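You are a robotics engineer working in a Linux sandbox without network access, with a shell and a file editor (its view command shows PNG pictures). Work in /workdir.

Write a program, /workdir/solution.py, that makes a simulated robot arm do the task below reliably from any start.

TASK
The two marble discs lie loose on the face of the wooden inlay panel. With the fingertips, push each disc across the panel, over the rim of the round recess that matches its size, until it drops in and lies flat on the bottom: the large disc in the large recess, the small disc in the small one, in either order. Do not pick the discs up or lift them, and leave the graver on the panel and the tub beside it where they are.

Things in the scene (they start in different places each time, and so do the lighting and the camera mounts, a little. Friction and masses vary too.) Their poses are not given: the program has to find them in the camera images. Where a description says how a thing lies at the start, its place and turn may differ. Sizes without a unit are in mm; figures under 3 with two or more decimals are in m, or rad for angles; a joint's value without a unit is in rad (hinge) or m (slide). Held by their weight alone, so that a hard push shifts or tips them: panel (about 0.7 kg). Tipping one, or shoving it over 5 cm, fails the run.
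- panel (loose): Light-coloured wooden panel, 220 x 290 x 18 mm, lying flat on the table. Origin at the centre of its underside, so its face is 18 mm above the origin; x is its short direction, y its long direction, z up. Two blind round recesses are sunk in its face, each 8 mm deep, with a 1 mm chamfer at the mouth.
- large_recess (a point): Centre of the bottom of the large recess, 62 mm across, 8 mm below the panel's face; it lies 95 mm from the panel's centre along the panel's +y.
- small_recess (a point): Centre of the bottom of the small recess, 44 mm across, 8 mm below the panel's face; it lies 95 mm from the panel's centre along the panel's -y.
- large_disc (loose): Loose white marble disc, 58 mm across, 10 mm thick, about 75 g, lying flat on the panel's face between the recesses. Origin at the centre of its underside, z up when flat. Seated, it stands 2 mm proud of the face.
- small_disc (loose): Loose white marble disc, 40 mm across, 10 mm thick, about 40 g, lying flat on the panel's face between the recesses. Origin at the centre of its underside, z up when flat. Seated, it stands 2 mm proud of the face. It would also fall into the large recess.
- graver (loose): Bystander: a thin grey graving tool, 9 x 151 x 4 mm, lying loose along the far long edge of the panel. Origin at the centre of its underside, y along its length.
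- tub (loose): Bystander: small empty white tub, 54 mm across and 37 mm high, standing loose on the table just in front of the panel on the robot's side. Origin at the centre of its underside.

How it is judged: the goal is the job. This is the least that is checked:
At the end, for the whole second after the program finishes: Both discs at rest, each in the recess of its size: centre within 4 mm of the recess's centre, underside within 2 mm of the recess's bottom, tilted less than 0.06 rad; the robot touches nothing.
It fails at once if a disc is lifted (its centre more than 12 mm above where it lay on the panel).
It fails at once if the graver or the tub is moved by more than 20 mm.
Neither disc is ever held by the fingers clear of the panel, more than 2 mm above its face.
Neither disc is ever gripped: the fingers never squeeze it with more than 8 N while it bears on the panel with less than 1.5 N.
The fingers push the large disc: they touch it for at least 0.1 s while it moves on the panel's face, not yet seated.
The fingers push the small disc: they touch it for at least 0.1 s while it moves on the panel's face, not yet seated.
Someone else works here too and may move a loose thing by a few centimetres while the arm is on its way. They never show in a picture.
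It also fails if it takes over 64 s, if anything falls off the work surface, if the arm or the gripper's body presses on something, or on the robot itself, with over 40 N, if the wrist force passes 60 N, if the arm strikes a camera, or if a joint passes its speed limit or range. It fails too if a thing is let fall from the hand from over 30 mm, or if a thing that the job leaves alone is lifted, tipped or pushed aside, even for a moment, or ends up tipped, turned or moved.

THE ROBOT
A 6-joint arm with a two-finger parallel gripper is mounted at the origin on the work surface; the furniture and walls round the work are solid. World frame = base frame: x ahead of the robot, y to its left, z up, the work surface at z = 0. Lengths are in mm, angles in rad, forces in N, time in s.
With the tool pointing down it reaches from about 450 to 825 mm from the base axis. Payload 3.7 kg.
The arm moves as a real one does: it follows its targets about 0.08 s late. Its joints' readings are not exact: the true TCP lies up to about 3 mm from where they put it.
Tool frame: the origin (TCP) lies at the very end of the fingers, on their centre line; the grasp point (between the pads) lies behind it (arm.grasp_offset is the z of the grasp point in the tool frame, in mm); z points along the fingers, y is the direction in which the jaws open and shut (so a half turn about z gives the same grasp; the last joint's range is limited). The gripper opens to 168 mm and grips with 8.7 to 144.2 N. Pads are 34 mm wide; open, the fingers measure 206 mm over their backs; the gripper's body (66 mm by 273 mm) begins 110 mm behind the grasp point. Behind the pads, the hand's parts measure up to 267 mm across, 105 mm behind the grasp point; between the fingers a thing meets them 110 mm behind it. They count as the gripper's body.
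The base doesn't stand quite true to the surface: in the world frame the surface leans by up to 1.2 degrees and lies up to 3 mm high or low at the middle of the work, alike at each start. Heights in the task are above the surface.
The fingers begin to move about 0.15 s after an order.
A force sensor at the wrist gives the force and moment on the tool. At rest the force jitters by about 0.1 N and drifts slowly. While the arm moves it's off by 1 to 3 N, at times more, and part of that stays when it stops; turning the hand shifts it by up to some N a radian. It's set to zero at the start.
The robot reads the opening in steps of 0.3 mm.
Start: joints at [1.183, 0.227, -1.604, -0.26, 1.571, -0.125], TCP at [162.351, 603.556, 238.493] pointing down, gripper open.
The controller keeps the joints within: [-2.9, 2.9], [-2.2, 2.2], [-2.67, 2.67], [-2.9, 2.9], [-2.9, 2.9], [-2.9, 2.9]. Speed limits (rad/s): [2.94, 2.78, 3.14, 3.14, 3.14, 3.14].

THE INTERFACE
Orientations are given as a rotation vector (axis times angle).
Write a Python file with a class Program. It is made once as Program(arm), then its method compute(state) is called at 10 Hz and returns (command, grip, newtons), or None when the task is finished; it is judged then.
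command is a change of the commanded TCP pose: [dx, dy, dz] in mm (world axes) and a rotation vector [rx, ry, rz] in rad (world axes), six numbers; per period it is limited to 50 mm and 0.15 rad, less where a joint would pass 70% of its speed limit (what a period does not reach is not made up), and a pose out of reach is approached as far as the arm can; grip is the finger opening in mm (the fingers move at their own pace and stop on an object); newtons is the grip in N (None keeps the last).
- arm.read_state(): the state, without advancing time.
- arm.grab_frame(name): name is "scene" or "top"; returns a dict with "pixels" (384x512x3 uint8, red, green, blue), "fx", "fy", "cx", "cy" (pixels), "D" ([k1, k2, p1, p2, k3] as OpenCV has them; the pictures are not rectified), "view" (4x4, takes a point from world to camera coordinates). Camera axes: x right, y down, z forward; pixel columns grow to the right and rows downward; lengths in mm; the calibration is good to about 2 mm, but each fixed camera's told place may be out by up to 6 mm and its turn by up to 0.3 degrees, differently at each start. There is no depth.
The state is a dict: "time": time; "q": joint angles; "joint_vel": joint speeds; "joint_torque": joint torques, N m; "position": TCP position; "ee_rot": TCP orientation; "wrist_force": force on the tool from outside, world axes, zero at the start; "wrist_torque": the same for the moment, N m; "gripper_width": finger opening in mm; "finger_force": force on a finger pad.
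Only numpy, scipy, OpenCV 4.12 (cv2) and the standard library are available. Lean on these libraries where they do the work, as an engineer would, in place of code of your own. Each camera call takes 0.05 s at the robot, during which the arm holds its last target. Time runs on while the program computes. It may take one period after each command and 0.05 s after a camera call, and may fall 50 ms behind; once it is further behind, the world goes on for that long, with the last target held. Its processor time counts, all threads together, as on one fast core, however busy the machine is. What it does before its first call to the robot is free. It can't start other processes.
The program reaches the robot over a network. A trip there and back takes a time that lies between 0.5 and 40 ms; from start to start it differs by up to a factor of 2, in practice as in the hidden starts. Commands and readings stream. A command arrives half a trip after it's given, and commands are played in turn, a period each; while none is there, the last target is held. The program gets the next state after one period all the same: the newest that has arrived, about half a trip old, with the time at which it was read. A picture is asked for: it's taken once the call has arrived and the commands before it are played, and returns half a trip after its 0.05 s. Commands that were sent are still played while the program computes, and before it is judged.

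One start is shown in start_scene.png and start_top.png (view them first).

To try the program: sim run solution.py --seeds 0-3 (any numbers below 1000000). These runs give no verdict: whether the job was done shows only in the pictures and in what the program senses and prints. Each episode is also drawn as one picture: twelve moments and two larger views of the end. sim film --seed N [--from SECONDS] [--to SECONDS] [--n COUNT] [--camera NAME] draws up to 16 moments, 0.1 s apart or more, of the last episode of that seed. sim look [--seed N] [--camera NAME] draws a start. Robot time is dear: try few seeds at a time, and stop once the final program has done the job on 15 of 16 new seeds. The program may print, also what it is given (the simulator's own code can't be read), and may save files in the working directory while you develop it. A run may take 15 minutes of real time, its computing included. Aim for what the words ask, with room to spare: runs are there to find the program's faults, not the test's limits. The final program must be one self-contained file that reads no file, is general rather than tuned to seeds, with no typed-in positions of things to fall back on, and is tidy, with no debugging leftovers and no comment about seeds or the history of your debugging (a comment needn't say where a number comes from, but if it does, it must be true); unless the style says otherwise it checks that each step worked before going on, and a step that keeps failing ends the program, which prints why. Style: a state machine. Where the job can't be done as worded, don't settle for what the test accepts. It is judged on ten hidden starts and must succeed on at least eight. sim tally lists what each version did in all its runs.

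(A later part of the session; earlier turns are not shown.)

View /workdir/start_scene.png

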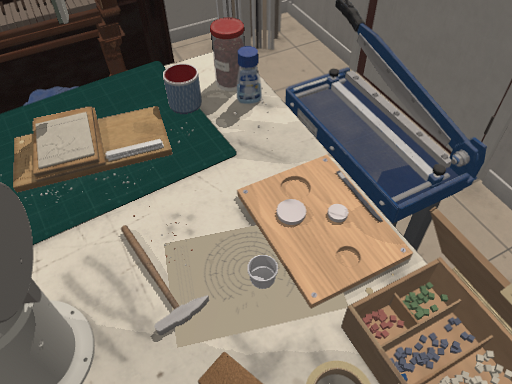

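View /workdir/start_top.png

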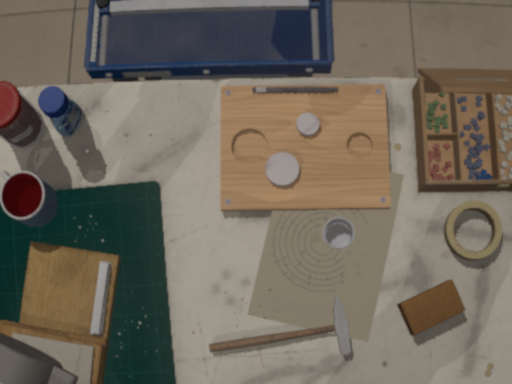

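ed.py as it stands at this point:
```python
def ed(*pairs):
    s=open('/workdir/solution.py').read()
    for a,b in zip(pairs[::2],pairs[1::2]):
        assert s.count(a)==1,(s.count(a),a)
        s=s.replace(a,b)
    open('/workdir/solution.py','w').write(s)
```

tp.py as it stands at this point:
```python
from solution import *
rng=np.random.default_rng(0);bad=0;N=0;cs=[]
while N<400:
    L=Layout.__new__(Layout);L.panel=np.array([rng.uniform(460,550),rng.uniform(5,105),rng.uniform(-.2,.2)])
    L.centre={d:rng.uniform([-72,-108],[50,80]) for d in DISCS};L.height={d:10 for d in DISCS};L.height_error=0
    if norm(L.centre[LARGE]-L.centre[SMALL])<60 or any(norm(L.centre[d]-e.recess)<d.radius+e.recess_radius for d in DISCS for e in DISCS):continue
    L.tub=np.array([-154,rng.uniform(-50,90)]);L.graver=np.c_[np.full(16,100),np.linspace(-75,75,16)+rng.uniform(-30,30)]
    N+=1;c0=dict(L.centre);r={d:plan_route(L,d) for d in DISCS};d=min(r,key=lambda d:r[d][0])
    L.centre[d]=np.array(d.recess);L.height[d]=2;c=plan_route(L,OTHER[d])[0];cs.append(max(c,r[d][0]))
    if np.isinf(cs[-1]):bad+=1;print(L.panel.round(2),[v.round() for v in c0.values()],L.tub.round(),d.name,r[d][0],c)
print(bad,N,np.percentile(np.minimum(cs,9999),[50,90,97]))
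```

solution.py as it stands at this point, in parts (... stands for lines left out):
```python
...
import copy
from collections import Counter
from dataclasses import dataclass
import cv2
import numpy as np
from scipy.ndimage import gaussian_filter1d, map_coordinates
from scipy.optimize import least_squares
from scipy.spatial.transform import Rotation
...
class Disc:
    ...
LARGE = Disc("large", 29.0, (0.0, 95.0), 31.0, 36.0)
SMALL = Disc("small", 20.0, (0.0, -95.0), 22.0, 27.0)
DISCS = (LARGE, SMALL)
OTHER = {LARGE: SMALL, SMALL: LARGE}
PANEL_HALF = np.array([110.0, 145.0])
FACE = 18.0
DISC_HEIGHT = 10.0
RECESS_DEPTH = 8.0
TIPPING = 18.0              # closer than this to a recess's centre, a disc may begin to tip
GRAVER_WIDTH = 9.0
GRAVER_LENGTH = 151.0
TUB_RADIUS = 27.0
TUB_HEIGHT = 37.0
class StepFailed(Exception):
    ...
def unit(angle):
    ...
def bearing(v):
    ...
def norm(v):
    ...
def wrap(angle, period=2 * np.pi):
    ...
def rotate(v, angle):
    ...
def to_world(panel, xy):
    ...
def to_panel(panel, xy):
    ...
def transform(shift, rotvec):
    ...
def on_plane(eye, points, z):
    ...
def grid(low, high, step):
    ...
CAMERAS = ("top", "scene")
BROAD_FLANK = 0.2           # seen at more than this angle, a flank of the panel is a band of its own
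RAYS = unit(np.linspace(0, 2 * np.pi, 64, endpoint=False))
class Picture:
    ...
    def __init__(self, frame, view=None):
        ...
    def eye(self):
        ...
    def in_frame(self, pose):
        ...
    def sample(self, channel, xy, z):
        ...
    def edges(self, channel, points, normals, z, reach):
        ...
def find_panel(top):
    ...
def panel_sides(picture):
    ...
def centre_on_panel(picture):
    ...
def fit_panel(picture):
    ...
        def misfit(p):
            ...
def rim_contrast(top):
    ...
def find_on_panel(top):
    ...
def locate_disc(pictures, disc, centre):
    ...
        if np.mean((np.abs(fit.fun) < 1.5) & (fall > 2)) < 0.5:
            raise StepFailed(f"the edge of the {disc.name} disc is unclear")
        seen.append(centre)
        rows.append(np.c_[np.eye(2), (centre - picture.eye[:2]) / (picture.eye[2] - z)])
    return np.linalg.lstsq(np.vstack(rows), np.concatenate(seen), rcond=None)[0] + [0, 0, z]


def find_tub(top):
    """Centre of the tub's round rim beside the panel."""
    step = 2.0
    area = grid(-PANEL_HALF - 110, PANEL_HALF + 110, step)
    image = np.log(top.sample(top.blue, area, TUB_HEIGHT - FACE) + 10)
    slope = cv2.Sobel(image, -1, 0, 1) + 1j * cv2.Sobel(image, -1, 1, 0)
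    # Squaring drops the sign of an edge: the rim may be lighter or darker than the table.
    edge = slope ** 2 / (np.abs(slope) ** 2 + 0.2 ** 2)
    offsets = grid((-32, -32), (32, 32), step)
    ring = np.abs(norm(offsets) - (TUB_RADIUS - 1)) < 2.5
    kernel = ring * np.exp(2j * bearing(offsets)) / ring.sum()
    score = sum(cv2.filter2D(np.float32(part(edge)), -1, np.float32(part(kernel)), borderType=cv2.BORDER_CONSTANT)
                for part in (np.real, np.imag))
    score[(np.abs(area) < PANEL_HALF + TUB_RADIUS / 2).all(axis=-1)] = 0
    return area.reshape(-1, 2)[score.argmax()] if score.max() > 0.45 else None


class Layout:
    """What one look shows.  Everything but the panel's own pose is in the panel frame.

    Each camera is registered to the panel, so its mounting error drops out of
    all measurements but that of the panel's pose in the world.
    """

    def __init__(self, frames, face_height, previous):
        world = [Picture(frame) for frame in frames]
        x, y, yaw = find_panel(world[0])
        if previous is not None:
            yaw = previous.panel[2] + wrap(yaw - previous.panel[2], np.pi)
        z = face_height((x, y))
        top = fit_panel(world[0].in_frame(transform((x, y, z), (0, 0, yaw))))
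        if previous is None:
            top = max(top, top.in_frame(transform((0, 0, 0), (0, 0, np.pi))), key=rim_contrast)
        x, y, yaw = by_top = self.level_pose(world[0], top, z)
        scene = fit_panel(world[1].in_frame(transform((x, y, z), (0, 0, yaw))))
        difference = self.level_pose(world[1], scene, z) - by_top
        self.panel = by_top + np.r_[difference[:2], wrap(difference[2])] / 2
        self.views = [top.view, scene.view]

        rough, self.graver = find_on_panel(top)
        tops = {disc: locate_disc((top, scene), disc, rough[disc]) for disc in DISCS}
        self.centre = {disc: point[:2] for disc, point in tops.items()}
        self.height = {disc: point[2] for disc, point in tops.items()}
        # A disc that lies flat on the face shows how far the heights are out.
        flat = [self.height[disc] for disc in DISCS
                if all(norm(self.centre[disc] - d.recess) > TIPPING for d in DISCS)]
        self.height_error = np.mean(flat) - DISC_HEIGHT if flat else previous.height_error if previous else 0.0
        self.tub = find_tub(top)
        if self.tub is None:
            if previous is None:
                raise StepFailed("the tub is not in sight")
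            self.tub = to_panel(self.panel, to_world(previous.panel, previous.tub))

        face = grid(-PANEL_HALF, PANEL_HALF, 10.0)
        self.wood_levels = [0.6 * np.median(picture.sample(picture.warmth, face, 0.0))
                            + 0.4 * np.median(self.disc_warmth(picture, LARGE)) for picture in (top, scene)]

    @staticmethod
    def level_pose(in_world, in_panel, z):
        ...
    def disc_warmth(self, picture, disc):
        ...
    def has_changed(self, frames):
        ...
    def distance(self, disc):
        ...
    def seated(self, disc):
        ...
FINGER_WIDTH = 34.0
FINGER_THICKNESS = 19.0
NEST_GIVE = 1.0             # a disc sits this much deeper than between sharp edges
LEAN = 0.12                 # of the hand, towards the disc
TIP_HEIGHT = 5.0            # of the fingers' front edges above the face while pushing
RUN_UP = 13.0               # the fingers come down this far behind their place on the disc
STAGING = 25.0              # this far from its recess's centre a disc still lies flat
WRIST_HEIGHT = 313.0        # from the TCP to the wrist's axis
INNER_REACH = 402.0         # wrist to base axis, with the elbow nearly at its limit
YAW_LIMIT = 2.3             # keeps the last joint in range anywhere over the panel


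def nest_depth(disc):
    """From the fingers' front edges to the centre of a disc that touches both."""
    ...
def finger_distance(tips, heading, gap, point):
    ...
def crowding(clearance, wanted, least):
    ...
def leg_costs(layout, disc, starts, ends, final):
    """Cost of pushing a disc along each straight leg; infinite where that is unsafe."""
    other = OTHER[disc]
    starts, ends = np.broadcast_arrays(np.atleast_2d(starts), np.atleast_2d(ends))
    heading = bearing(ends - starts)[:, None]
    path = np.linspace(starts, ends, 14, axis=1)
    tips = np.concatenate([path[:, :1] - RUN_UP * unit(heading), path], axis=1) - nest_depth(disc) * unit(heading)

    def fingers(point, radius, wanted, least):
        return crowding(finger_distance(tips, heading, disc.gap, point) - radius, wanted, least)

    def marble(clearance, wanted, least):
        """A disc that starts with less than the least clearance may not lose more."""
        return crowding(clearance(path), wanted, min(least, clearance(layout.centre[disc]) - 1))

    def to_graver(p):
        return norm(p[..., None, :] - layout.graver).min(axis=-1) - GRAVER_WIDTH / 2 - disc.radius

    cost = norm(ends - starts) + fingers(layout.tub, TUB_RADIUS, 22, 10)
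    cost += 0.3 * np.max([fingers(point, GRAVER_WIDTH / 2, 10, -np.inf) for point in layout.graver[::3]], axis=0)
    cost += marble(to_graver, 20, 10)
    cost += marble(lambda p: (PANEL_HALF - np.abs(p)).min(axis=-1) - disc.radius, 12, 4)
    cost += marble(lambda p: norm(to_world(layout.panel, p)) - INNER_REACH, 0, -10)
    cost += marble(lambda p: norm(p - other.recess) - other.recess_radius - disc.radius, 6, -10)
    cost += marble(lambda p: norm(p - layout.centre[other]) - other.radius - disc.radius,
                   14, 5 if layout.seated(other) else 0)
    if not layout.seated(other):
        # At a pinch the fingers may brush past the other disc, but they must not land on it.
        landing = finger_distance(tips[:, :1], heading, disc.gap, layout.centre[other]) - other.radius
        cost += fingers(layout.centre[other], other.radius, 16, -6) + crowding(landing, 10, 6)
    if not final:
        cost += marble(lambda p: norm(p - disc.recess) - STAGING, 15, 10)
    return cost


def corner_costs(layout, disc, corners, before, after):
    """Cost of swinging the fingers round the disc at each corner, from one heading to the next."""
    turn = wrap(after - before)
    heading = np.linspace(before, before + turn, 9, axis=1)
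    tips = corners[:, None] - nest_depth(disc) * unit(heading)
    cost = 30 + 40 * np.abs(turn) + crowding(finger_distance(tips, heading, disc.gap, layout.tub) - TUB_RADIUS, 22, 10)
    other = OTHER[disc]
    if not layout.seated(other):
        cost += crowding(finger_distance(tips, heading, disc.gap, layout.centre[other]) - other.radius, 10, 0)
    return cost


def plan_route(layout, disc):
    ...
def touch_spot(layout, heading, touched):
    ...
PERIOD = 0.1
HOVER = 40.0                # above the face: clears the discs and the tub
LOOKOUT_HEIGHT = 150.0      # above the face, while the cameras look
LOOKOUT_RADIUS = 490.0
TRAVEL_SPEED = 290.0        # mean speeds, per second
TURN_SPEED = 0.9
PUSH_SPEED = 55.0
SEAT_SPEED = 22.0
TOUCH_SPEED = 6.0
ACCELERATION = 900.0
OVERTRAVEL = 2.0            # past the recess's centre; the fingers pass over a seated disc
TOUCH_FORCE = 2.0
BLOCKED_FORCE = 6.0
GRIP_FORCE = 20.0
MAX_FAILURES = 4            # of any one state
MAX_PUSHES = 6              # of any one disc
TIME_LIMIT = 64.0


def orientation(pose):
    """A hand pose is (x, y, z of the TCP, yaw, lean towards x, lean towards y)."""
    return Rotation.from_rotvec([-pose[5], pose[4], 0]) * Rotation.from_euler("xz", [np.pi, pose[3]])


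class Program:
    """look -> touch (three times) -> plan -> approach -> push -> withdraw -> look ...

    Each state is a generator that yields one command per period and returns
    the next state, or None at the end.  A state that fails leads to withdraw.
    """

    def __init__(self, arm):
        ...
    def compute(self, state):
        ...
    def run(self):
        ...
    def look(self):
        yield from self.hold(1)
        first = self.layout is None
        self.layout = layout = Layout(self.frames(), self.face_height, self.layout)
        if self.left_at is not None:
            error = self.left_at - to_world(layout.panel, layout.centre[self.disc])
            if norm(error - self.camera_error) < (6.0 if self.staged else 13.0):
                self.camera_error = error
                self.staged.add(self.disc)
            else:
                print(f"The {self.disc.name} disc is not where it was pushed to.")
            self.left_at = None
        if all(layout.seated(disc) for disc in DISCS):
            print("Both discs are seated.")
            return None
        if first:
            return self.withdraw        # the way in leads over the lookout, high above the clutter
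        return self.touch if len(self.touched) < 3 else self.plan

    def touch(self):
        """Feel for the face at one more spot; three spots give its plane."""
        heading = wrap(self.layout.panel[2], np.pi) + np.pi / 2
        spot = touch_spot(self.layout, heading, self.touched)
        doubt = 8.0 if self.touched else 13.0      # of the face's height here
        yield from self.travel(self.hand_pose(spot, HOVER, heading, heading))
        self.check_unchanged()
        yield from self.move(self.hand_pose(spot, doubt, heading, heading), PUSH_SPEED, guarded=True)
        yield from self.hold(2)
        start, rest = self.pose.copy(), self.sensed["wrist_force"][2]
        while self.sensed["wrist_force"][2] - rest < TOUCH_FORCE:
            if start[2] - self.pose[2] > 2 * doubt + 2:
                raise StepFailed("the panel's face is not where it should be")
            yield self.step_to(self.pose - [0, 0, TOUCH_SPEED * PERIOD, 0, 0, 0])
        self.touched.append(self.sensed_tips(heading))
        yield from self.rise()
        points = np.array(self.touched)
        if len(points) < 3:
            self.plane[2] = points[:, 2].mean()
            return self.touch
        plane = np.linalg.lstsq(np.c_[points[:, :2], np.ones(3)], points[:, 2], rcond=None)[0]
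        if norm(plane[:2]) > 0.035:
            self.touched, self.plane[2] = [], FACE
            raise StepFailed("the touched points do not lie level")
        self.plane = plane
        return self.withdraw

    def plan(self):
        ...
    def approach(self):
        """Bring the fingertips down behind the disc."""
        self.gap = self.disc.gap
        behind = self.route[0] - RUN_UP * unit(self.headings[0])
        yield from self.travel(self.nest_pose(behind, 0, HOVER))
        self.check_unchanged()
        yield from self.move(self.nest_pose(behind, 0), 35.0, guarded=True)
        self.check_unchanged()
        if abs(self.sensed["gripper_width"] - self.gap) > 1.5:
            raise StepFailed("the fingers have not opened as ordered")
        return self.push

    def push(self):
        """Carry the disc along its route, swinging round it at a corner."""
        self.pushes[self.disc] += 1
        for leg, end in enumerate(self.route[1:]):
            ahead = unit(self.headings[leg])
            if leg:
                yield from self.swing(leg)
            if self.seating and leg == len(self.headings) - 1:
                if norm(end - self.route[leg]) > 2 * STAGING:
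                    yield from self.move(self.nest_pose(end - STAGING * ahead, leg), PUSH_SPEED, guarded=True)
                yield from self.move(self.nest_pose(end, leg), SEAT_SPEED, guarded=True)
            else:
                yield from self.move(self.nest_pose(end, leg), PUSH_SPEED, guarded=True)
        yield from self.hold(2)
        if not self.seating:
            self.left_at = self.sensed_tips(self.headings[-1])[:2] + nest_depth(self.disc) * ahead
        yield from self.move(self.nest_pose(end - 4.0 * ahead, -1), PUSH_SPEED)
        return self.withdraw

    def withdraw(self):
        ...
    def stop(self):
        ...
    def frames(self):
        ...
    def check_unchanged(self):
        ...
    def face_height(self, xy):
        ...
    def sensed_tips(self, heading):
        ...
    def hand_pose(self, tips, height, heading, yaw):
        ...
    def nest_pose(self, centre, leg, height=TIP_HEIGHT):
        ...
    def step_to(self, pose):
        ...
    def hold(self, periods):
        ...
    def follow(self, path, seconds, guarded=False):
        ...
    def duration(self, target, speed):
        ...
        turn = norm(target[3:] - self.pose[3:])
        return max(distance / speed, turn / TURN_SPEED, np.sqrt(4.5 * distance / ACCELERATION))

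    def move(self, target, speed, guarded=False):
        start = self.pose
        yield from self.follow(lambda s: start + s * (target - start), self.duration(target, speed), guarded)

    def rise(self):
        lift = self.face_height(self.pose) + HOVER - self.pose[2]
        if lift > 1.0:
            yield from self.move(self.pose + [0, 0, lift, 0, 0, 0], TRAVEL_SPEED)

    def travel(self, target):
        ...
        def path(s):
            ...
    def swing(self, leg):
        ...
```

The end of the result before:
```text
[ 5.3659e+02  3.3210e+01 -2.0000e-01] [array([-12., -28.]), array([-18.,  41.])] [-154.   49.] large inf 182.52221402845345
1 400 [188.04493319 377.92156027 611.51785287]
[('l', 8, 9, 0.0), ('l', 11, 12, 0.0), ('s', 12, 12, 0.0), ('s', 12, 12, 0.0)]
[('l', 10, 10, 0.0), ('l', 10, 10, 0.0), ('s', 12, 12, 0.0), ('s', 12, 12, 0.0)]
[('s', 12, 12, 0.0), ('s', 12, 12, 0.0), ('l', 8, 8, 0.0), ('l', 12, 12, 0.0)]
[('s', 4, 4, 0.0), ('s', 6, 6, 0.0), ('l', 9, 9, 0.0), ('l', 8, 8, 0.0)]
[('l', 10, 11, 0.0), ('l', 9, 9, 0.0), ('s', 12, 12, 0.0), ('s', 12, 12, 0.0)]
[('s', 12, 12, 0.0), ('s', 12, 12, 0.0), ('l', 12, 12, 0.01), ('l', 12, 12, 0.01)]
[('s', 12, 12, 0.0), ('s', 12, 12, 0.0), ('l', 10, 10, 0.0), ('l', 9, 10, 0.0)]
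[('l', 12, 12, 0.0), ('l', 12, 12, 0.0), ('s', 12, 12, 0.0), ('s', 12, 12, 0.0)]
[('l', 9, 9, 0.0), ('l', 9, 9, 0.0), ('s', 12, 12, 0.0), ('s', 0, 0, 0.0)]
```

```bash
cd /workdir; cat > inj_tail.py <<'E'

_Q=Program
class Program(_Q):
    done=()
    def plan(s):
        r=yield from _Q.plan(s)
        h=s.headings[-1]
        if MODE==0:
            if s.seating and 'a' not in s.done: s.done+=('a',);s.route[-1]-=8*unit(h);print('INJECT short')
            elif s.seating and s.layout.seated(OTHER[s.disc]) and 'b' not in s.done: s.done+=('b',);s.route+=6*unit(h+np.pi/2);print('INJECT sideways 6')
        else:
            if 'a' not in s.done: s.done+=('a',);s.route[0]+=28*unit(s.headings[0]);print('INJECT land on disc')
            elif s.seating and 'b' not in s.done: s.done+=('b',);s.route+=6*unit(h+np.pi/2);print('INJECT sideways 6')
        return r
E
for m in 0 1; do (cat solution.py dbg_tail.py inj_tail.py; echo MODE=$m) > inj.py; sim run inj.py --seeds $((20+m)); done
```

```text
seed 20: ran (47.4 s, 0.43 s of it while the program computed)
  peaks (forces smoothed over 0.04 s; joint_speed as a share of its limit): {'wrist_N': 12.8, 'joint_speed': 0.34}
  printed:
    0.1 look [454.17  80.64   0.01] [ -39.46 -111.22   10.21] [38.24 81.18 10.59] tub [-156.  -17.] gr [ 98.7 -26.5]
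    1.8 look [454.19  80.67   0.01] [ -39.5  -111.28   10.26] [38.18 81.1  10.7 ] tub [-156.  -17.] gr [ 98.71 -26.5 ]
    16.6 look [452.12  79.43   0.01] [ -39.4  -111.2     9.96] [38.35 81.19 10.03] tub [-156.  -17.] gr [ 98.73 -26.49]
    16.8 plan large [1.24] [1.24] False
    24.1 look [452.13  79.45   0.01] [-10.16 -29.02   9.8 ] [38.33 81.19 10.01] tub [-156.  -17.] gr [ 98.68 -27.25] err [1.88 5.74]
    24.4 plan large [1.25] [1.25] True
    INJECT short
    31.3 look [452.1   79.45   0.01] [-0.37  0.7   1.69] [38.36 81.19 10.08] tub [-154.  -17.] gr [ 98.79 -27.24]
    31.6 plan small [-2.] [1.14] False
    38.3 look [452.09  79.45   0.01] [-0.36  0.67  1.74] [10.37 23.11 10.35] tub [-154.  -17.] gr [ 98.7  -27.25] err [2.47 5.69]
    38.5 plan small [-1.98] [1.16] True
    INJECT sideways 6
    Both discs are seated.
    45.9 look [452.08  79.45   0.01] [-0.37  0.68  1.72] [-2.01 -1.62  1.27] tub [-154.  -17.] gr [ 98.73 -26.51]
    END 45.9 1799214458731012341 plane [1.4  1.58] 21.55
seed 20 drawn, picture: /workdir/pics/film_28_20.png
1 run
seed 21: ran (46.25 s, 0.56 s of it while the program computed)
  peaks (forces smoothed over 0.04 s; joint_speed as a share of its limit): {'wrist_N': 52.45, 'joint_speed': 0.35}
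  printed:
    0.1 look [465.61  18.37  -0.16] [-38.01 -78.3   11.08] [ 42.1  124.15  11.01] tub [-158.   81.] gr [99.88 21.52]
    1.9 look [465.61  18.36  -0.16] [-37.97 -78.16  10.78] [ 42.09 124.2   10.88] tub [ 168. -215.] gr [99.87 21.52]
    16.8 look [464.41  17.52  -0.16] [-38.18 -78.33  11.07] [ 42.  124.1  11.3] tub [ 164. -211.] gr [99.88 21.52]
    17.1 plan large [0.96] [0.96] False
    INJECT land on disc
    approach failed: the fingers are blocked
    21.6 look [464.4   17.51  -0.16] [-40.64 -79.1   11.26] [ 42.02 124.15  11.22] tub [ 164. -211.] gr [99.92 21.52]
    21.8 plan large [0.94] [0.94] False
    28.5 look [464.4   17.51  -0.16] [ -9.95 -18.1   11.12] [ 42.02 124.14  11.24] tub [ 164. -211.] gr [99.9  21.52] err [-2.07 -3.42]
    28.8 plan large [0.91] [0.91] True
    INJECT sideways 6
    35.6 look [464.39  17.55  -0.16] [0.75 0.67 2.67] [ 42.07 124.16  11.23] tub [ 164. -211.] gr [99.89 21.52]
    35.8 plan small [-2.05] [1.09] True
    Both discs are seated.
    44.7 look [464.41  17.54  -0.16] [0.71 0.58 2.8 ] [-1.41 -1.45  2.26] tub [ 162. -211.] gr [99.85 21.52]
    END 44.7 1799214501764523881 plane [1.24 1.57] 21.28
seed 21 drawn, picture: /workdir/pics/film_29_21.png
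1 run
```

```bash
cd /workdir; python3 - <<'E'
from ed import ed
s=open('solution.py').read()
old=s[s.index('def find_tub'):s.index('class Layout')]
ed(old,'''def find_tub(pictures, low, high):
    """Centre of the tub's round rim, sought between two corners; None if neither camera shows it."""
    step, span = 2.0, 32.0
    area = grid(low - span, high + span, step)
    offsets = grid((-span, -span), (span, span), step)
    ring = np.abs(norm(offsets) - (TUB_RADIUS - 1)) < 2.5
    template = np.float32(ring[..., None] * unit(2 * bearing(offsets)) / ring.sum())
    scores = []
    for picture in pictures:
        image = np.log(picture.sample(picture.blue, area, TUB_HEIGHT - FACE) + 10)
        slope = np.dstack([cv2.Sobel(image, -1, 0, 1), cv2.Sobel(image, -1, 1, 0)])
        strength = norm(slope) ** 2 / (norm(slope) ** 2 + 0.2 ** 2)
        # Doubling its angle drops an edge's sign: the rim may be lighter or darker than the table.
        edges = np.float32(strength[..., None] * unit(2 * bearing(slope)))
        scores.append(cv2.matchTemplate(edges, template, cv2.TM_CCORR))
    best = np.unravel_index(np.sum(np.maximum(scores, 0) ** 2, axis=0).argmax(), scores[0].shape)
    return area[best] + span if max(score[best] for score in scores) > 0.45 else None


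''',
"""        self.tub = find_tub(top)
        if self.tub is None:
            if previous is None:
                raise StepFailed("the tub is not in sight")
            self.tub = to_panel(self.panel, to_world(previous.panel, previous.tub))
""","""
        if previous is None:
            self.tub = find_tub((top, scene), -PANEL_HALF - 80, PANEL_HALF + 80)
            if self.tub is None:
                raise StepFailed("the tub is not in sight")
        else:
            last_seen = to_panel(self.panel, to_world(previous.panel, previous.tub))
            seen = find_tub((top, scene), last_seen - 60, last_seen + 60)
            self.tub = last_seen if seen is None else seen
""",
"""        yield from self.move(self.nest_pose(behind, 0), 35.0, guarded=True)
        self.check_unchanged()
""","""        yield from self.move(self.nest_pose(behind, 0, DISC_HEIGHT + 3), PUSH_SPEED, guarded=True)
        self.check_unchanged()
        if (yield from self.creep_down(DISC_HEIGHT + 3 - TIP_HEIGHT, LANDING_SPEED)):
            raise StepFailed("the fingers have come down on something")
""",
"""        start, rest = self.pose.copy(), self.sensed["wrist_force"][2]
        while self.sensed["wrist_force"][2] - rest < TOUCH_FORCE:
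            if start[2] - self.pose[2] > 2 * doubt + 2:
                raise StepFailed("the panel's face is not where it should be")
            yield self.step_to(self.pose - [0, 0, TOUCH_SPEED * PERIOD, 0, 0, 0])
""","""        if not (yield from self.creep_down(2 * doubt + 2, TOUCH_SPEED)):
            raise StepFailed("the panel's face is not where it should be")
""",
"""PUSH_SPEED, guarded=True)
        yield from self.hold(2)
        if not (yield""","""PUSH_SPEED, guarded=True)
        yield from self.hold(1)
        if not (yield""",
"    def rise(self):",'''    def creep_down(self, depth, speed):
        """Sink slowly by depth, or until the fingers touch something; returns whether they did."""
        yield from self.hold(1)
        start, rest = self.pose, self.sensed["wrist_force"][2]
        for sunk in np.linspace(0, depth, 1 + round(depth / (speed * PERIOD)))[1:]:
            yield self.step_to(start - [0, 0, sunk, 0, 0, 0])
            if self.sensed["wrist_force"][2] - rest > TOUCH_FORCE:
                return True
        return False

    def rise(self):''',
"TOUCH_SPEED = 6.0","LANDING_SPEED = 11.0\nTOUCH_SPEED = 6.0",
"TOUCH_FORCE = 2.0","TOUCH_FORCE = 2.5",
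"look -> touch (three times) -> plan -> approach -> push -> withdraw -> look ...","look -> touch (three times) -> withdraw, then look -> plan -> approach -> push -> withdraw in a loop.")
E
cat > t4.py <<'E'
import pickle,glob
from solution import *
print([Layout([f['top'],f['scene']],lambda x:18.,None).tub.round().tolist() for f in (pickle.load(open(p,'rb')) for p in sorted(glob.glob('data/cap*')))])
for p in sorted(glob.glob('data/run*'))[1:]:
    log,fr=pickle.load(open(p,'rb'));L=None;o=[]
    for t,n,f,pl in fr:
        if n=='look':L=Layout(f,lambda xy:pl@[*xy,1],L);o.append(L.tub.round().astype(int).tolist())
    print(o)
E
python3 t4.py; (cat solution.py dbg_tail.py inj_tail.py; echo MODE=1) | sed "s/s.route+=6\*unit(h+np.pi\/2);print('INJECT sideways 6')/s.route[-1]-=12*unit(h);print('INJECT 12 short')/" > inj.py; sim run inj.py --seeds 21-22
```

```text
[[-154.0, -39.0], [-154.0, -23.0], [-152.0, 39.0], [-154.0, -9.0], [-154.0, 57.0], [-152.0, -43.0], [-156.0, 65.0], [-154.0, 69.0], [-152.0, -23.0], [-152.0, 43.0], [-154.0, 59.0], [-152.0, -49.0], [-152.0, -1.0], [30.0, 21.0], [-150.0, 83.0], [-154.0, -5.0]]
[[-152, -43], [-152, -43], [-150, -43], [-150, -43], [-152, -43], [-152, -43]]
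[[-154, -9], [-152, -9], [-153, -9], [-155, -9], [-155, -9], [-153, -9]]
[[-154, -39], [-154, -39], [-155, -37], [-155, -37], [-155, -37], [-155, -37]]
[[-152, 39], [-154, 39], [-154, 41], [-154, 41], [-152, 39], [-152, 39]]
[[-154, -23], [-154, -23], [-153, -23], [-153, -23], [-153, -23], [-153, -23]]
[[-152, 43], [-152, 43], [-151, 42], [-151, 42], [-151, 44], [-151, 44]]
[[-154, 59], [-154, 59], [-155, 60], [-155, 60], [-153, 58], [-153, 58]]
[[-152, -23], [-154, -23], [-153, -24], [-153, -24], [-153, -24], [-153, -24]]
[[-152, -49], [-152, -49], [-153, -48], [-153, -48], [-153, -48], [-153, -48]]
[[-156, -17], [-154, -17], [-154, -18], [-154, -18], [-154, -18], [-154, -18], [-154, -18]]
[[-40, 13], [-40, 13], [-39, 14], [-43, 14], [-11, 74], [-3, 94], [-3, 94]]
seed 21: ran (48.94 s, 0.23 s of it while the program computed)
  peaks (forces smoothed over 0.04 s; joint_speed as a share of its limit): {'wrist_N': 17.95, 'joint_speed': 0.36}
  printed:
    0.1 look [465.61  18.37  -0.16] [-38.01 -78.3   11.08] [ 42.1  124.15  11.01] tub [-40.  13.] gr [99.88 21.52]
    1.9 look [465.61  18.36  -0.16] [-37.97 -78.16  10.78] [ 42.09 124.2   10.88] tub [-40.    13.02] gr [99.87 21.52]
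    16.7 look [464.44  17.48  -0.16] [-38.09 -78.3   11.  ] [ 41.99 124.12  11.35] tub [-38.9   14.32] gr [99.87 21.52]
    16.9 plan small [-1.82 -2.16] [1.32 0.98] False
    INJECT land on disc
    approach failed: the fingers have come down on something
    21.6 look [464.45  17.47  -0.16] [-38.12 -78.26  10.93] [ 39.53 124.28  10.97] tub [-38.91  14.32] gr [99.9  21.52]
    21.9 plan small [-1.76 -2.16] [1.38 0.98] False
    30.5 look [464.45  17.47  -0.16] [-38.12 -78.3   10.97] [11.98 26.96 10.87] tub [-38.91  14.32] gr [99.92 21.52] err [-1.8  -3.75]
    30.8 plan small [-2.14] [1.] True
    INJECT 12 short
    37.9 look [464.45  17.48  -0.16] [-38.12 -78.3   10.98] [ 3.99  9.62 10.94] tub [-38.91  14.31] gr [99.92 21.52]
    38.2 plan small [-2.12] [1.02] True
    45.2 look [464.42  17.47  -0.16] [-38.1  -78.33  11.1 ] [-1.56 -1.37  2.19] tub [-38.88  14.32] gr [99.87 21.52]
    plan failed: no disc has a free route to its recess
    45.9 look [464.4   17.46  -0.16] [-38.08 -78.3   11.05] [-1.51 -1.36  2.11] tub [-38.86  14.34] gr [99.94 21.52]
    plan failed: no disc has a free route to its recess
    46.6 look [464.44  17.45  -0.16] [-38.11 -78.28  10.98] [-1.53 -1.32  2.02] tub [-38.9   14.33] gr [99.86 21.52]
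    plan failed: no disc has a free route to its recess
    47.3 look [464.43  17.45  -0.16] [-38.08 -78.2   10.84] [-1.51 -1.33  2.03] tub [-38.9   14.34] gr [99.83 21.52]
    plan failed: no disc has a free route to its recess
    Giving up: plan keeps failing.
    END 47.6 1799214572677093842 plane [1.24 1.57] 21.29
seed 22: ran (49.47 s, 0.16 s of it while the program computed)
  peaks (forces smoothed over 0.04 s; joint_speed as a share of its limit): {'wrist_N': 14.85, 'joint_speed': 0.39}
  printed:
    0.1 look [536.58  21.48   0.06] [ -64.25 -175.23   10.35] [-10.62 121.67  10.22] tub [-156.  -11.] gr [ 99.79 -16.74]
    2.0 look [536.58  21.53   0.06] [ -64.28 -175.31   10.42] [-10.62 121.57  10.28] tub [-156.    -11.07] gr [ 99.75 -16.74]
    16.7 look [535.06  20.54   0.06] [ -64.23 -175.27   10.3 ] [-10.58 121.64  10.18] tub [-154.46  -11.71] gr [ 99.85 -16.  ]
    16.9 plan small [-1.12 -1.99] [2.02 1.15] False
    INJECT land on disc
    approach failed: the fingers have come down on something
    21.4 look [535.06  20.54   0.06] [ -64.22 -175.24   10.26] [-12.46 121.25  10.21] tub [-154.46  -11.72] gr [ 99.86 -16.  ]
    21.6 plan small [-1.1  -1.99] [2.04 1.15] False
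    30.8 look [535.07  20.55   0.06] [ -64.19 -175.21   10.08] [ 5.13 18.67 10.49] tub [-154.47  -11.69] gr [ 99.88 -16.  ] err [6.46 3.33]
    31.0 plan small [-1.78] [1.37] True
    INJECT 12 short
    37.8 look [535.04  20.53   0.06] [ -64.18 -175.23   10.25] [-1.04 -1.83  2.07] tub [-154.44  -11.65] gr [ 99.93 -16.  ]
    38.0 plan large [1.28] [1.28] True
    Both discs are seated.
    48.0 look [535.07  20.55   0.06] [0.06 1.66 2.3 ] [-1.05 -1.85  2.07] tub [-154.47  -11.66] gr [ 99.87 -16.  ]
    END 48.0 1799214572975479335 plane [1.3  1.53] 21.40
seed 21 drawn, picture: /workdir/pics/film_31_21.png
seed 22 drawn, picture: /workdir/pics/film_31_22.png
2 run
```

```bash
cd /workdir; python3 - <<'E'
from ed import ed
ed("""    scores = []
""","""    margin = int(span / step)
    centres = area[margin:-margin, margin:-margin].reshape(-1, 2)
    beside_panel = (np.abs(centres) > PANEL_HALF + TUB_RADIUS / 2).any(axis=1)
    scores = []
""",
"""cv2.TM_CCORR))
    best = np.unravel_index(np.sum(np.maximum(scores, 0) ** 2, axis=0).argmax(), scores[0].shape)
    return area[best] + span if""","""cv2.TM_CCORR).ravel() * beside_panel)
    best = np.sum(np.maximum(scores, 0) ** 2, axis=0).argmax()
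    return centres[best] if""",
"fingers(layout.tub, TUB_RADIUS, 22, 10)","fingers(layout.tub, TUB_RADIUS, *TUB_CLEARANCE)",
"""    cost = 30 + 40 * np.abs(turn) + crowding(finger_distance(tips, heading, disc.gap, layout.tub) - TUB_RADIUS, 22, 10)
""","""    cost = 30 + 40 * np.abs(turn)
    cost += crowding(finger_distance(tips, heading, disc.gap, layout.tub) - TUB_RADIUS, *TUB_CLEARANCE)
""",
"WRIST_HEIGHT = 313.0","TUB_CLEARANCE = (28, 13)    # of the fingers: wanted, and least\nWRIST_HEIGHT = 313.0",
"6.0 if self.staged else 13.0","6.0 if self.staged else 15.0")
E
python3 t4.py | cut -c1-330; python3 tp.py | tail -4; sed -n '/^# -* planning/,$p' solution.py; awk 'length>120' solution.py
```

```text
[[-154.0, -39.0], [-154.0, -23.0], [-152.0, 39.0], [-154.0, -9.0], [-154.0, 57.0], [-152.0, -43.0], [-156.0, 65.0], [-154.0, 69.0], [-152.0, -23.0], [-152.0, 43.0], [-154.0, 59.0], [-152.0, -49.0], [-152.0, -1.0], [-152.0, 73.0], [-150.0, 83.0], [-154.0, -5.0]]
[[-152, -43], [-152, -43], [-150, -43], [-150, -43], [-152, -43], [-152, -43]]
[[-154, -9], [-152, -9], [-153, -9], [-155, -9], [-155, -9], [-153, -9]]
[[-154, -39], [-154, -39], [-155, -37], [-155, -37], [-155, -37], [-155, -37]]
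[[-152, 39], [-154, 39], [-154, 41], [-154, 41], [-152, 39], [-152, 39]]
[[-154, -23], [-154, -23], [-153, -23], [-153, -23], [-153, -23], [-153, -23]]
[[-152, 43], [-152, 43], [-151, 42], [-151, 42], [-151, 44], [-151, 44]]
[[-154, 59], [-154, 59], [-155, 60], [-155, 60], [-153, 58], [-153, 58]]
[[-152, -23], [-154, -23], [-153, -24], [-153, -24], [-153, -24], [-153, -24]]
[[-152, -49], [-152, -49], [-153, -48], [-153, -48], [-153, -48], [-153, -48]]
[[-156, -17], [-154, -17], [-154, -18], [-154, -18], [-154, -18], [-154, -18], [-154, -18]]
[[-156, 81], [-154, 81], [-154, 81], [-154, 81], [-154, 81], [-154, 81], [-154, 81]]
[[-156, 81], [-154, 81], [-154, 81], [-154, 81], [-154, 81], [-154, 81], [-154, 81], [-154, 81], [-154, 81], [-154, 81]]
[[-156, -11], [-156, -11], [-154, -12], [-154, -12], [-154, -12], [-154, -12], [-154, -12]]
[ 5.0738e+02  3.8180e+01 -1.3000e-01] [array([ -9., -20.]), array([18., 42.])] [-154.   40.] large inf 179.99552665948082
[ 5.3659e+02  3.3210e+01 -2.0000e-01] [array([-12., -28.]), array([-18.,  41.])] [-154.   49.] large inf 182.52221402845345
2 400 [198.93990401 383.26477216 620.83999103]
# ---------------------------------------------------------------- planning

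FINGER_WIDTH = 34.0
FINGER_THICKNESS = 19.0
NEST_GIVE = 1.0             # a disc sits this much deeper than between sharp edges
LEAN = 0.12                 # of the hand, towards the disc
TIP_HEIGHT = 5.0            # of the fingers' front edges above the face while pushing
RUN_UP = 13.0               # the fingers come down this far behind their place on the disc
STAGING = 25.0              # this far from its recess's centre a disc still lies flat
TUB_CLEARANCE = (28, 13)    # of the fingers: wanted, and least
WRIST_HEIGHT = 313.0        # from the TCP to the wrist's axis
INNER_REACH = 402.0         # wrist to base axis, with the elbow nearly at its limit
YAW_LIMIT = 2.3             # keeps the last joint in range anywhere over the panel


def nest_depth(disc):
    """From the fingers' front edges to the centre of a disc that touches both."""
    return np.sqrt(disc.radius ** 2 - (disc.gap / 2) ** 2) - NEST_GIVE


def finger_distance(tips, heading, gap, point):
    """From a point to the footprint of the fingers, whose front edges are at tips."""
    local = rotate(point - tips, -heading) + [FINGER_WIDTH / 2, 0]
    return norm(np.maximum(np.abs(local) - [FINGER_WIDTH / 2, gap / 2 + FINGER_THICKNESS], 0))


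def crowding(clearance, wanted, least):
    """Cost of each leg's lowest clearance (legs x samples): none above wanted, infinite below least."""
    lowest = clearance.min(axis=1)
    return np.where(lowest < least, np.inf, np.maximum(wanted - lowest, 0) ** 2)


def leg_costs(layout, disc, starts, ends, final):
    """Cost of pushing a disc along each straight leg; infinite where that is unsafe."""
    other = OTHER[disc]
    starts, ends = np.broadcast_arrays(np.atleast_2d(starts), np.atleast_2d(ends))
    heading = bearing(ends - starts)[:, None]
    path = np.linspace(starts, ends, 14, axis=1)
    tips = np.concatenate([path[:, :1] - RUN_UP * unit(heading), path], axis=1) - nest_depth(disc) * unit(heading)

    def fingers(point, radius, wanted, least):
        return crowding(finger_distance(tips, heading, disc.gap, point) - radius, wanted, least)

    def marble(clearance, wanted, least):
        """A disc that starts with less than the least clearance may not lose more."""
        return crowding(clearance(path), wanted, min(least, clearance(layout.centre[disc]) - 1))

    def to_graver(p):
        return norm(p[..., None, :] - layout.graver).min(axis=-1) - GRAVER_WIDTH / 2 - disc.radius

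    cost = norm(ends - starts) + fingers(layout.tub, TUB_RADIUS, *TUB_CLEARANCE)
    cost += 0.3 * np.max([fingers(point, GRAVER_WIDTH / 2, 10, -np.inf) for point in layout.graver[::3]], axis=0)
    cost += marble(to_graver, 20, 10)
    cost += marble(lambda p: (PANEL_HALF - np.abs(p)).min(axis=-1) - disc.radius, 12, 4)
    cost += marble(lambda p: norm(to_world(layout.panel, p)) - INNER_REACH, 0, -10)
    cost += marble(lambda p: norm(p - other.recess) - other.recess_radius - disc.radius, 6, -10)
    cost += marble(lambda p: norm(p - layout.centre[other]) - other.radius - disc.radius,
                   14, 5 if layout.seated(other) else 0)
    if not layout.seated(other):
        # At a pinch the fingers may brush past the other disc, but they must not land on it.
        landing = finger_distance(tips[:, :1], heading, disc.gap, layout.centre[other]) - other.radius
        cost += fingers(layout.centre[other], other.radius, 16, -6) + crowding(landing, 10, 6)
    if not final:
        cost += marble(lambda p: norm(p - disc.recess) - STAGING, 15, 10)
    return cost


def corner_costs(layout, disc, corners, before, after):
    """Cost of swinging the fingers round the disc at each corner, from one heading to the next."""
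    turn = wrap(after - before)
    heading = np.linspace(before, before + turn, 9, axis=1)
    tips = corners[:, None] - nest_depth(disc) * unit(heading)
    cost = 30 + 40 * np.abs(turn)
    cost += crowding(finger_distance(tips, heading, disc.gap, layout.tub) - TUB_RADIUS, *TUB_CLEARANCE)
    other = OTHER[disc]
    if not layout.seated(other):
        cost += crowding(finger_distance(tips, heading, disc.gap, layout.centre[other]) - other.radius, 10, 0)
    return cost


def plan_route(layout, disc):
    """The cheapest route of one or two straight legs to the disc's recess: (cost, points)."""
    start, goal = layout.centre[disc], np.array(disc.recess)
    direct = leg_costs(layout, disc, start, goal, True)[0]
    if np.isfinite(direct) and layout.distance(disc) < 1.5 * STAGING:
        return 0.0, [start, goal]
    vias = grid(disc.radius - PANEL_HALF, PANEL_HALF - disc.radius, 8.0).reshape(-1, 2)
    cost = leg_costs(layout, disc, start, vias, False) + leg_costs(layout, disc, vias, goal, True)
    cost += corner_costs(layout, disc, vias, bearing(vias - start), bearing(goal - vias))
    cost[norm(vias - start) < 20] = np.inf
    if direct <= cost.min():
        return direct, [start, goal]
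    return cost.min(), [start, vias[cost.argmin()], goal]


def touch_spot(layout, heading, touched):
    """A free spot of the face for the shut fingers, spread widely from those touched so far."""
    spots = grid(28 - PANEL_HALF, PANEL_HALF - 28, 6.0)
    obstacles = [(layout.tub, TUB_RADIUS)] + [(point, GRAVER_WIDTH / 2) for point in layout.graver]
    obstacles += [(layout.centre[disc], disc.radius) for disc in DISCS]
    free = norm(to_world(layout.panel, spots)) > INNER_REACH + 15
    for point, radius in obstacles:
        free &= finger_distance(spots, heading - layout.panel[2], 0.0, point) > radius + 18
    for disc in DISCS:
        free &= norm(spots - disc.recess) > disc.recess_radius + 12
    spots = to_world(layout.panel, spots[free])
    if not len(spots):
        raise StepFailed("no spot of the panel's face is free to touch")
    if not touched:
        return spots[spots.sum(axis=1).argmax()]
    offsets = spots - touched[0][:2]
    if len(touched) == 1:
        return spots[np.abs(offsets[:, 1]).argmax()]
    return spots[np.abs(rotate(offsets, -bearing(touched[1] - touched[0]))[:, 1]).argmax()]


# ----------------------------------------------------------- state machine

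PERIOD = 0.1
HOVER = 40.0                # above the face: clears the discs and the tub
LOOKOUT_HEIGHT = 150.0      # above the face, while the cameras look
LOOKOUT_RADIUS = 490.0
TRAVEL_SPEED = 290.0        # mean speeds, per second
TURN_SPEED = 0.9
PUSH_SPEED = 55.0
SEAT_SPEED = 22.0
LANDING_SPEED = 11.0
TOUCH_SPEED = 6.0
ACCELERATION = 900.0
OVERTRAVEL = 2.0            # past the recess's centre; the fingers pass over a seated disc
TOUCH_FORCE = 2.5
BLOCKED_FORCE = 6.0
GRIP_FORCE = 20.0
MAX_FAILURES = 4            # of any one state
MAX_PUSHES = 6              # of any one disc
TIME_LIMIT = 64.0


def orientation(pose):
    """A hand pose is (x, y, z of the TCP, yaw, lean towards x, lean towards y)."""
    return Rotation.from_rotvec([-pose[5], pose[4], 0]) * Rotation.from_euler("xz", [np.pi, pose[3]])


class Program:
    """look -> touch (three times) -> withdraw, then look -> plan -> approach -> push -> withdraw in a loop.

    Each state is a generator that yields one command per period and returns
    the next state, or None at the end.  A state that fails leads to withdraw.
    """

    def __init__(self, arm):
        self.arm = arm
        self.sensed = arm.read_state()
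        self.rotation = Rotation.from_rotvec(self.sensed["ee_rot"])
        self.pose = np.r_[self.sensed["position"], bearing(self.rotation.apply([1, 0, 0])), 0, 0]
        self.gap = 2.0
        self.layout = None
        self.touched = []                       # points felt on the face
        self.plane = np.array([0.0, 0.0, FACE])  # of the face: z = plane . (x, y, 1)
        self.camera_error = np.zeros(2)         # robot's coordinates minus the cameras'
        self.staged = set()                     # discs at which that error has been measured
        self.left_at = None                     # where the last push left its disc, by the robot
        self.disc = self.route = None
        self.pushes = dict.fromkeys(DISCS, 0)
        self.commands = self.run()

    def compute(self, state):
        self.sensed = state
        command = next(self.commands, None)
        return None if command is None else (command, self.gap, GRIP_FORCE)

    def run(self):
        state, failures = self.look, Counter()
        while state is not None:
            try:
                state = yield from state()
            except StepFailed as reason:
                print(f"{state.__name__} failed: {reason}")
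                failures[state.__name__] += 1
                if failures[state.__name__] >= MAX_FAILURES:
                    print(f"Giving up: {state.__name__} keeps failing.")
                    state = self.stop
                else:
                    state = self.withdraw

    # States

    def look(self):
        yield from self.hold(1)
        first = self.layout is None
        self.layout = layout = Layout(self.frames(), self.face_height, self.layout)
        if self.left_at is not None:
            error = self.left_at - to_world(layout.panel, layout.centre[self.disc])
            if norm(error - self.camera_error) < (6.0 if self.staged else 15.0):
                self.camera_error = error
                self.staged.add(self.disc)
            else:
                print(f"The {self.disc.name} disc is not where it was pushed to.")
            self.left_at = None
        if all(layout.seated(disc) for disc in DISCS):
            print("Both discs are seated.")
            return None
        if first:
            return self.withdraw        # the way in leads over the lookout, high above the clutter
        return self.touch if len(self.touched) < 3 else self.plan

    def touch(self):
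        """Feel for the face at one more spot; three spots give its plane."""
        heading = wrap(self.layout.panel[2], np.pi) + np.pi / 2
        spot = touch_spot(self.layout, heading, self.touched)
        doubt = 8.0 if self.touched else 13.0      # of the face's height here
        yield from self.travel(self.hand_pose(spot, HOVER, heading, heading))
        self.check_unchanged()
        yield from self.move(self.hand_pose(spot, doubt, heading, heading), PUSH_SPEED, guarded=True)
        yield from self.hold(1)
        if not (yield from self.creep_down(2 * doubt + 2, TOUCH_SPEED)):
            raise StepFailed("the panel's face is not where it should be")
        self.touched.append(self.sensed_tips(heading))
        yield from self.rise()
        points = np.array(self.touched)
        if len(points) < 3:
            self.plane[2] = points[:, 2].mean()
            return self.touch
        plane = np.linalg.lstsq(np.c_[points[:, :2], np.ones(3)], points[:, 2], rcond=None)[0]
        if norm(plane[:2]) > 0.035:
            self.touched, self.plane[2] = [], FACE
            raise StepFailed("the touched points do not lie level")
        self.plane = plane
        return self.withdraw

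    def plan(self):
        """Choose a disc and its route.  A disc not yet staged stops short of its recess."""
        yield from self.hold(1)
        layout = self.layout
        routes = {disc: plan_route(layout, disc) for disc in DISCS if not layout.seated(disc)}
        self.disc = disc = min(routes, key=lambda d: routes[d][0] + 500 * max(self.pushes[d] - 2, 0))
        cost, route = routes[disc]
        if np.isinf(cost):
            raise StepFailed("no disc has a free route to its recess")
        if self.pushes[disc] >= MAX_PUSHES or self.sensed["time"] > TIME_LIMIT - 8:
            print(f"Giving up: the {disc.name} disc is not seated and no tries or no time are left.")
            return self.stop
        hurry = bool(self.staged) and self.sensed["time"] > TIME_LIMIT - 30
        self.seating = hurry or disc in self.staged or layout.distance(disc) < STAGING + 5
        route[-1] = route[-1] + (OVERTRAVEL if self.seating else -STAGING) * unit(bearing(route[-1] - route[-2]))
        self.route = to_world(layout.panel, np.array(route)) + self.camera_error
        self.headings = np.unwrap(bearing(np.diff(self.route, axis=0)))
        # Either side of the fingers can push.  Take the nearer one that keeps the last joint in range.
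        options = [self.headings + k * np.pi for k in range(-2, 3)]
        usable = [yaws for yaws in options if np.abs(yaws).max() < YAW_LIMIT]
        if not usable:
            self.route, self.headings, self.seating = self.route[:2], self.headings[:1], False
            usable = [wrap(self.headings, np.pi)]
        self.yaws = min(usable, key=lambda yaws: abs(yaws[0] - self.pose[3]))
        return self.approach

    def approach(self):
        """Bring the fingertips down behind the disc."""
        self.gap = self.disc.gap
        behind = self.route[0] - RUN_UP * unit(self.headings[0])
        yield from self.travel(self.nest_pose(behind, 0, HOVER))
        self.check_unchanged()
        yield from self.move(self.nest_pose(behind, 0, DISC_HEIGHT + 3), PUSH_SPEED, guarded=True)
        self.check_unchanged()
        if (yield from self.creep_down(DISC_HEIGHT + 3 - TIP_HEIGHT, LANDING_SPEED)):
            raise StepFailed("the fingers have come down on something")
        if abs(self.sensed["gripper_width"] - self.gap) > 1.5:
            raise StepFailed("the fingers have not opened as ordered")
        return self.push

    def push(self):
        """Carry the disc along its route, swinging round it at a corner."""
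        self.pushes[self.disc] += 1
        for leg, end in enumerate(self.route[1:]):
            ahead = unit(self.headings[leg])
            if leg:
                yield from self.swing(leg)
            if self.seating and leg == len(self.headings) - 1:
                if norm(end - self.route[leg]) > 2 * STAGING:
                    yield from self.move(self.nest_pose(end - STAGING * ahead, leg), PUSH_SPEED, guarded=True)
                yield from self.move(self.nest_pose(end, leg), SEAT_SPEED, guarded=True)
            else:
                yield from self.move(self.nest_pose(end, leg), PUSH_SPEED, guarded=True)
        yield from self.hold(2)
        if not self.seating:
            self.left_at = self.sensed_tips(self.headings[-1])[:2] + nest_depth(self.disc) * ahead
        yield from self.move(self.nest_pose(end - 4.0 * ahead, -1), PUSH_SPEED)
        return self.withdraw

    def withdraw(self):
        """Swing to the robot's left, out of both cameras' view of the panel."""
        if self.layout is not None:
            yield from self.rise()
            corners = to_world(self.layout.panel, grid((-1, -1), (1, 1), 2.0) * PANEL_HALF)
            xy = LOOKOUT_RADIUS * unit(bearing(corners).max() + 0.27)
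            yield from self.travel(np.r_[xy, FACE + LOOKOUT_HEIGHT, self.pose[3], 0, 0])
        return self.look

    def stop(self):
        yield from self.rise()
        return None

    # Sensing

    def frames(self):
        return [self.arm.grab_frame(name) for name in CAMERAS]

    def check_unchanged(self):
        if self.layout.has_changed(self.frames()):
            raise StepFailed("something has been moved since the last look")

    def face_height(self, xy):
        return self.plane @ [xy[0], xy[1], 1.0]

    def sensed_tips(self, heading):
        """Midpoint of the fingers' lower front edges."""
        across = Rotation.from_rotvec(self.sensed["ee_rot"]).apply([FINGER_WIDTH / 2, 0, 0])
        return self.sensed["position"] + across * np.sign(across[:2] @ unit(heading))

    # Motion

    def hand_pose(self, tips, height, heading, yaw):
        """The leaning hand, with the fingers' lower front edges at tips and at a height above the face."""
        ahead = unit(heading)
        xy = tips - FINGER_WIDTH / 2 * np.cos(LEAN) * ahead
        wrist = xy + WRIST_HEIGHT * LEAN * ahead
        # Close to the base the hand also leans outward, which spares the elbow.
        extra = max(INNER_REACH - norm(wrist), 0) / WRIST_HEIGHT * wrist / norm(wrist)
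        corner_drop = np.abs(rotate(LEAN * ahead + extra, -heading)) @ [FINGER_WIDTH / 2, self.gap / 2]
        z = self.face_height(tips) + height + corner_drop
        return np.r_[xy, z, yaw, LEAN * ahead + extra - self.plane[:2]]

    def nest_pose(self, centre, leg, height=TIP_HEIGHT):
        """The hand that has the disc nested at centre.  A fractional leg lies between two headings."""
        legs = np.arange(len(self.headings))
        heading, yaw = (np.interp(leg % len(legs), legs, angles) for angles in (self.headings, self.yaws))
        return self.hand_pose(centre - nest_depth(self.disc) * unit(heading), height, heading, yaw)

    def step_to(self, pose):
        rotation = orientation(pose)
        command = np.r_[pose[:3] - self.pose[:3], (rotation * self.rotation.inv()).as_rotvec()]
        self.pose, self.rotation = pose, rotation
        return command

    def hold(self, periods):
        for _ in range(periods):
            yield np.zeros(6)

    def follow(self, path, seconds, guarded=False):
        """Run along path(0..1), starting and stopping softly."""
        count = max(int(np.ceil(seconds / PERIOD)), 3)
        t = (np.arange(count) + 0.5) / count
        speed = np.sin(np.pi / 2 * np.minimum(np.minimum(t, 1 - t) * 3, 1)) ** 2
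        rest = np.array(self.sensed["wrist_force"])
        for s in np.cumsum(speed) / speed.sum():
            yield self.step_to(path(s))
            if guarded and norm(self.sensed["wrist_force"] - rest) > BLOCKED_FORCE:
                raise StepFailed("the fingers are blocked")

    def duration(self, target, speed):
        distance = norm(target[:3] - self.pose[:3])
        turn = norm(target[3:] - self.pose[3:])
        return max(distance / speed, turn / TURN_SPEED, np.sqrt(4.5 * distance / ACCELERATION))

    def move(self, target, speed, guarded=False):
        start = self.pose
        yield from self.follow(lambda s: start + s * (target - start), self.duration(target, speed), guarded)

    def creep_down(self, depth, speed):
        """Sink slowly by depth, or until the fingers touch something; returns whether they did."""
        yield from self.hold(1)
        start, rest = self.pose, self.sensed["wrist_force"][2]
        for sunk in np.linspace(0, depth, 1 + round(depth / (speed * PERIOD)))[1:]:
            yield self.step_to(start - [0, 0, sunk, 0, 0, 0])
            if self.sensed["wrist_force"][2] - rest > TOUCH_FORCE:
                return True
        return False

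    def rise(self):
        lift = self.face_height(self.pose) + HOVER - self.pose[2]
        if lift > 1.0:
            yield from self.move(self.pose + [0, 0, lift, 0, 0, 0], TRAVEL_SPEED)

    def travel(self, target):
        """Move on an arc round the base, and check that the hand has arrived."""
        start = self.pose

        def path(s):
            pose = start + s * (target - start)
            pose[:2] *= np.interp(s, (0, 1), (norm(start[:2]), norm(target[:2]))) / norm(pose[:2])
            return pose

        yield from self.follow(path, self.duration(target, TRAVEL_SPEED))
        yield from self.hold(1)
        if norm(self.sensed["position"] - target[:3]) > 10.0:
            raise StepFailed("the hand has not reached its target")

    def swing(self, leg):
        """Turn the hand round the disc, from the previous leg's heading to this one's."""
        seconds = 0.3 + abs(self.headings[leg] - self.headings[leg - 1]) / TURN_SPEED
        yield from self.follow(lambda s: self.nest_pose(self.route[leg], leg - 1 + s), seconds, guarded=True)
```

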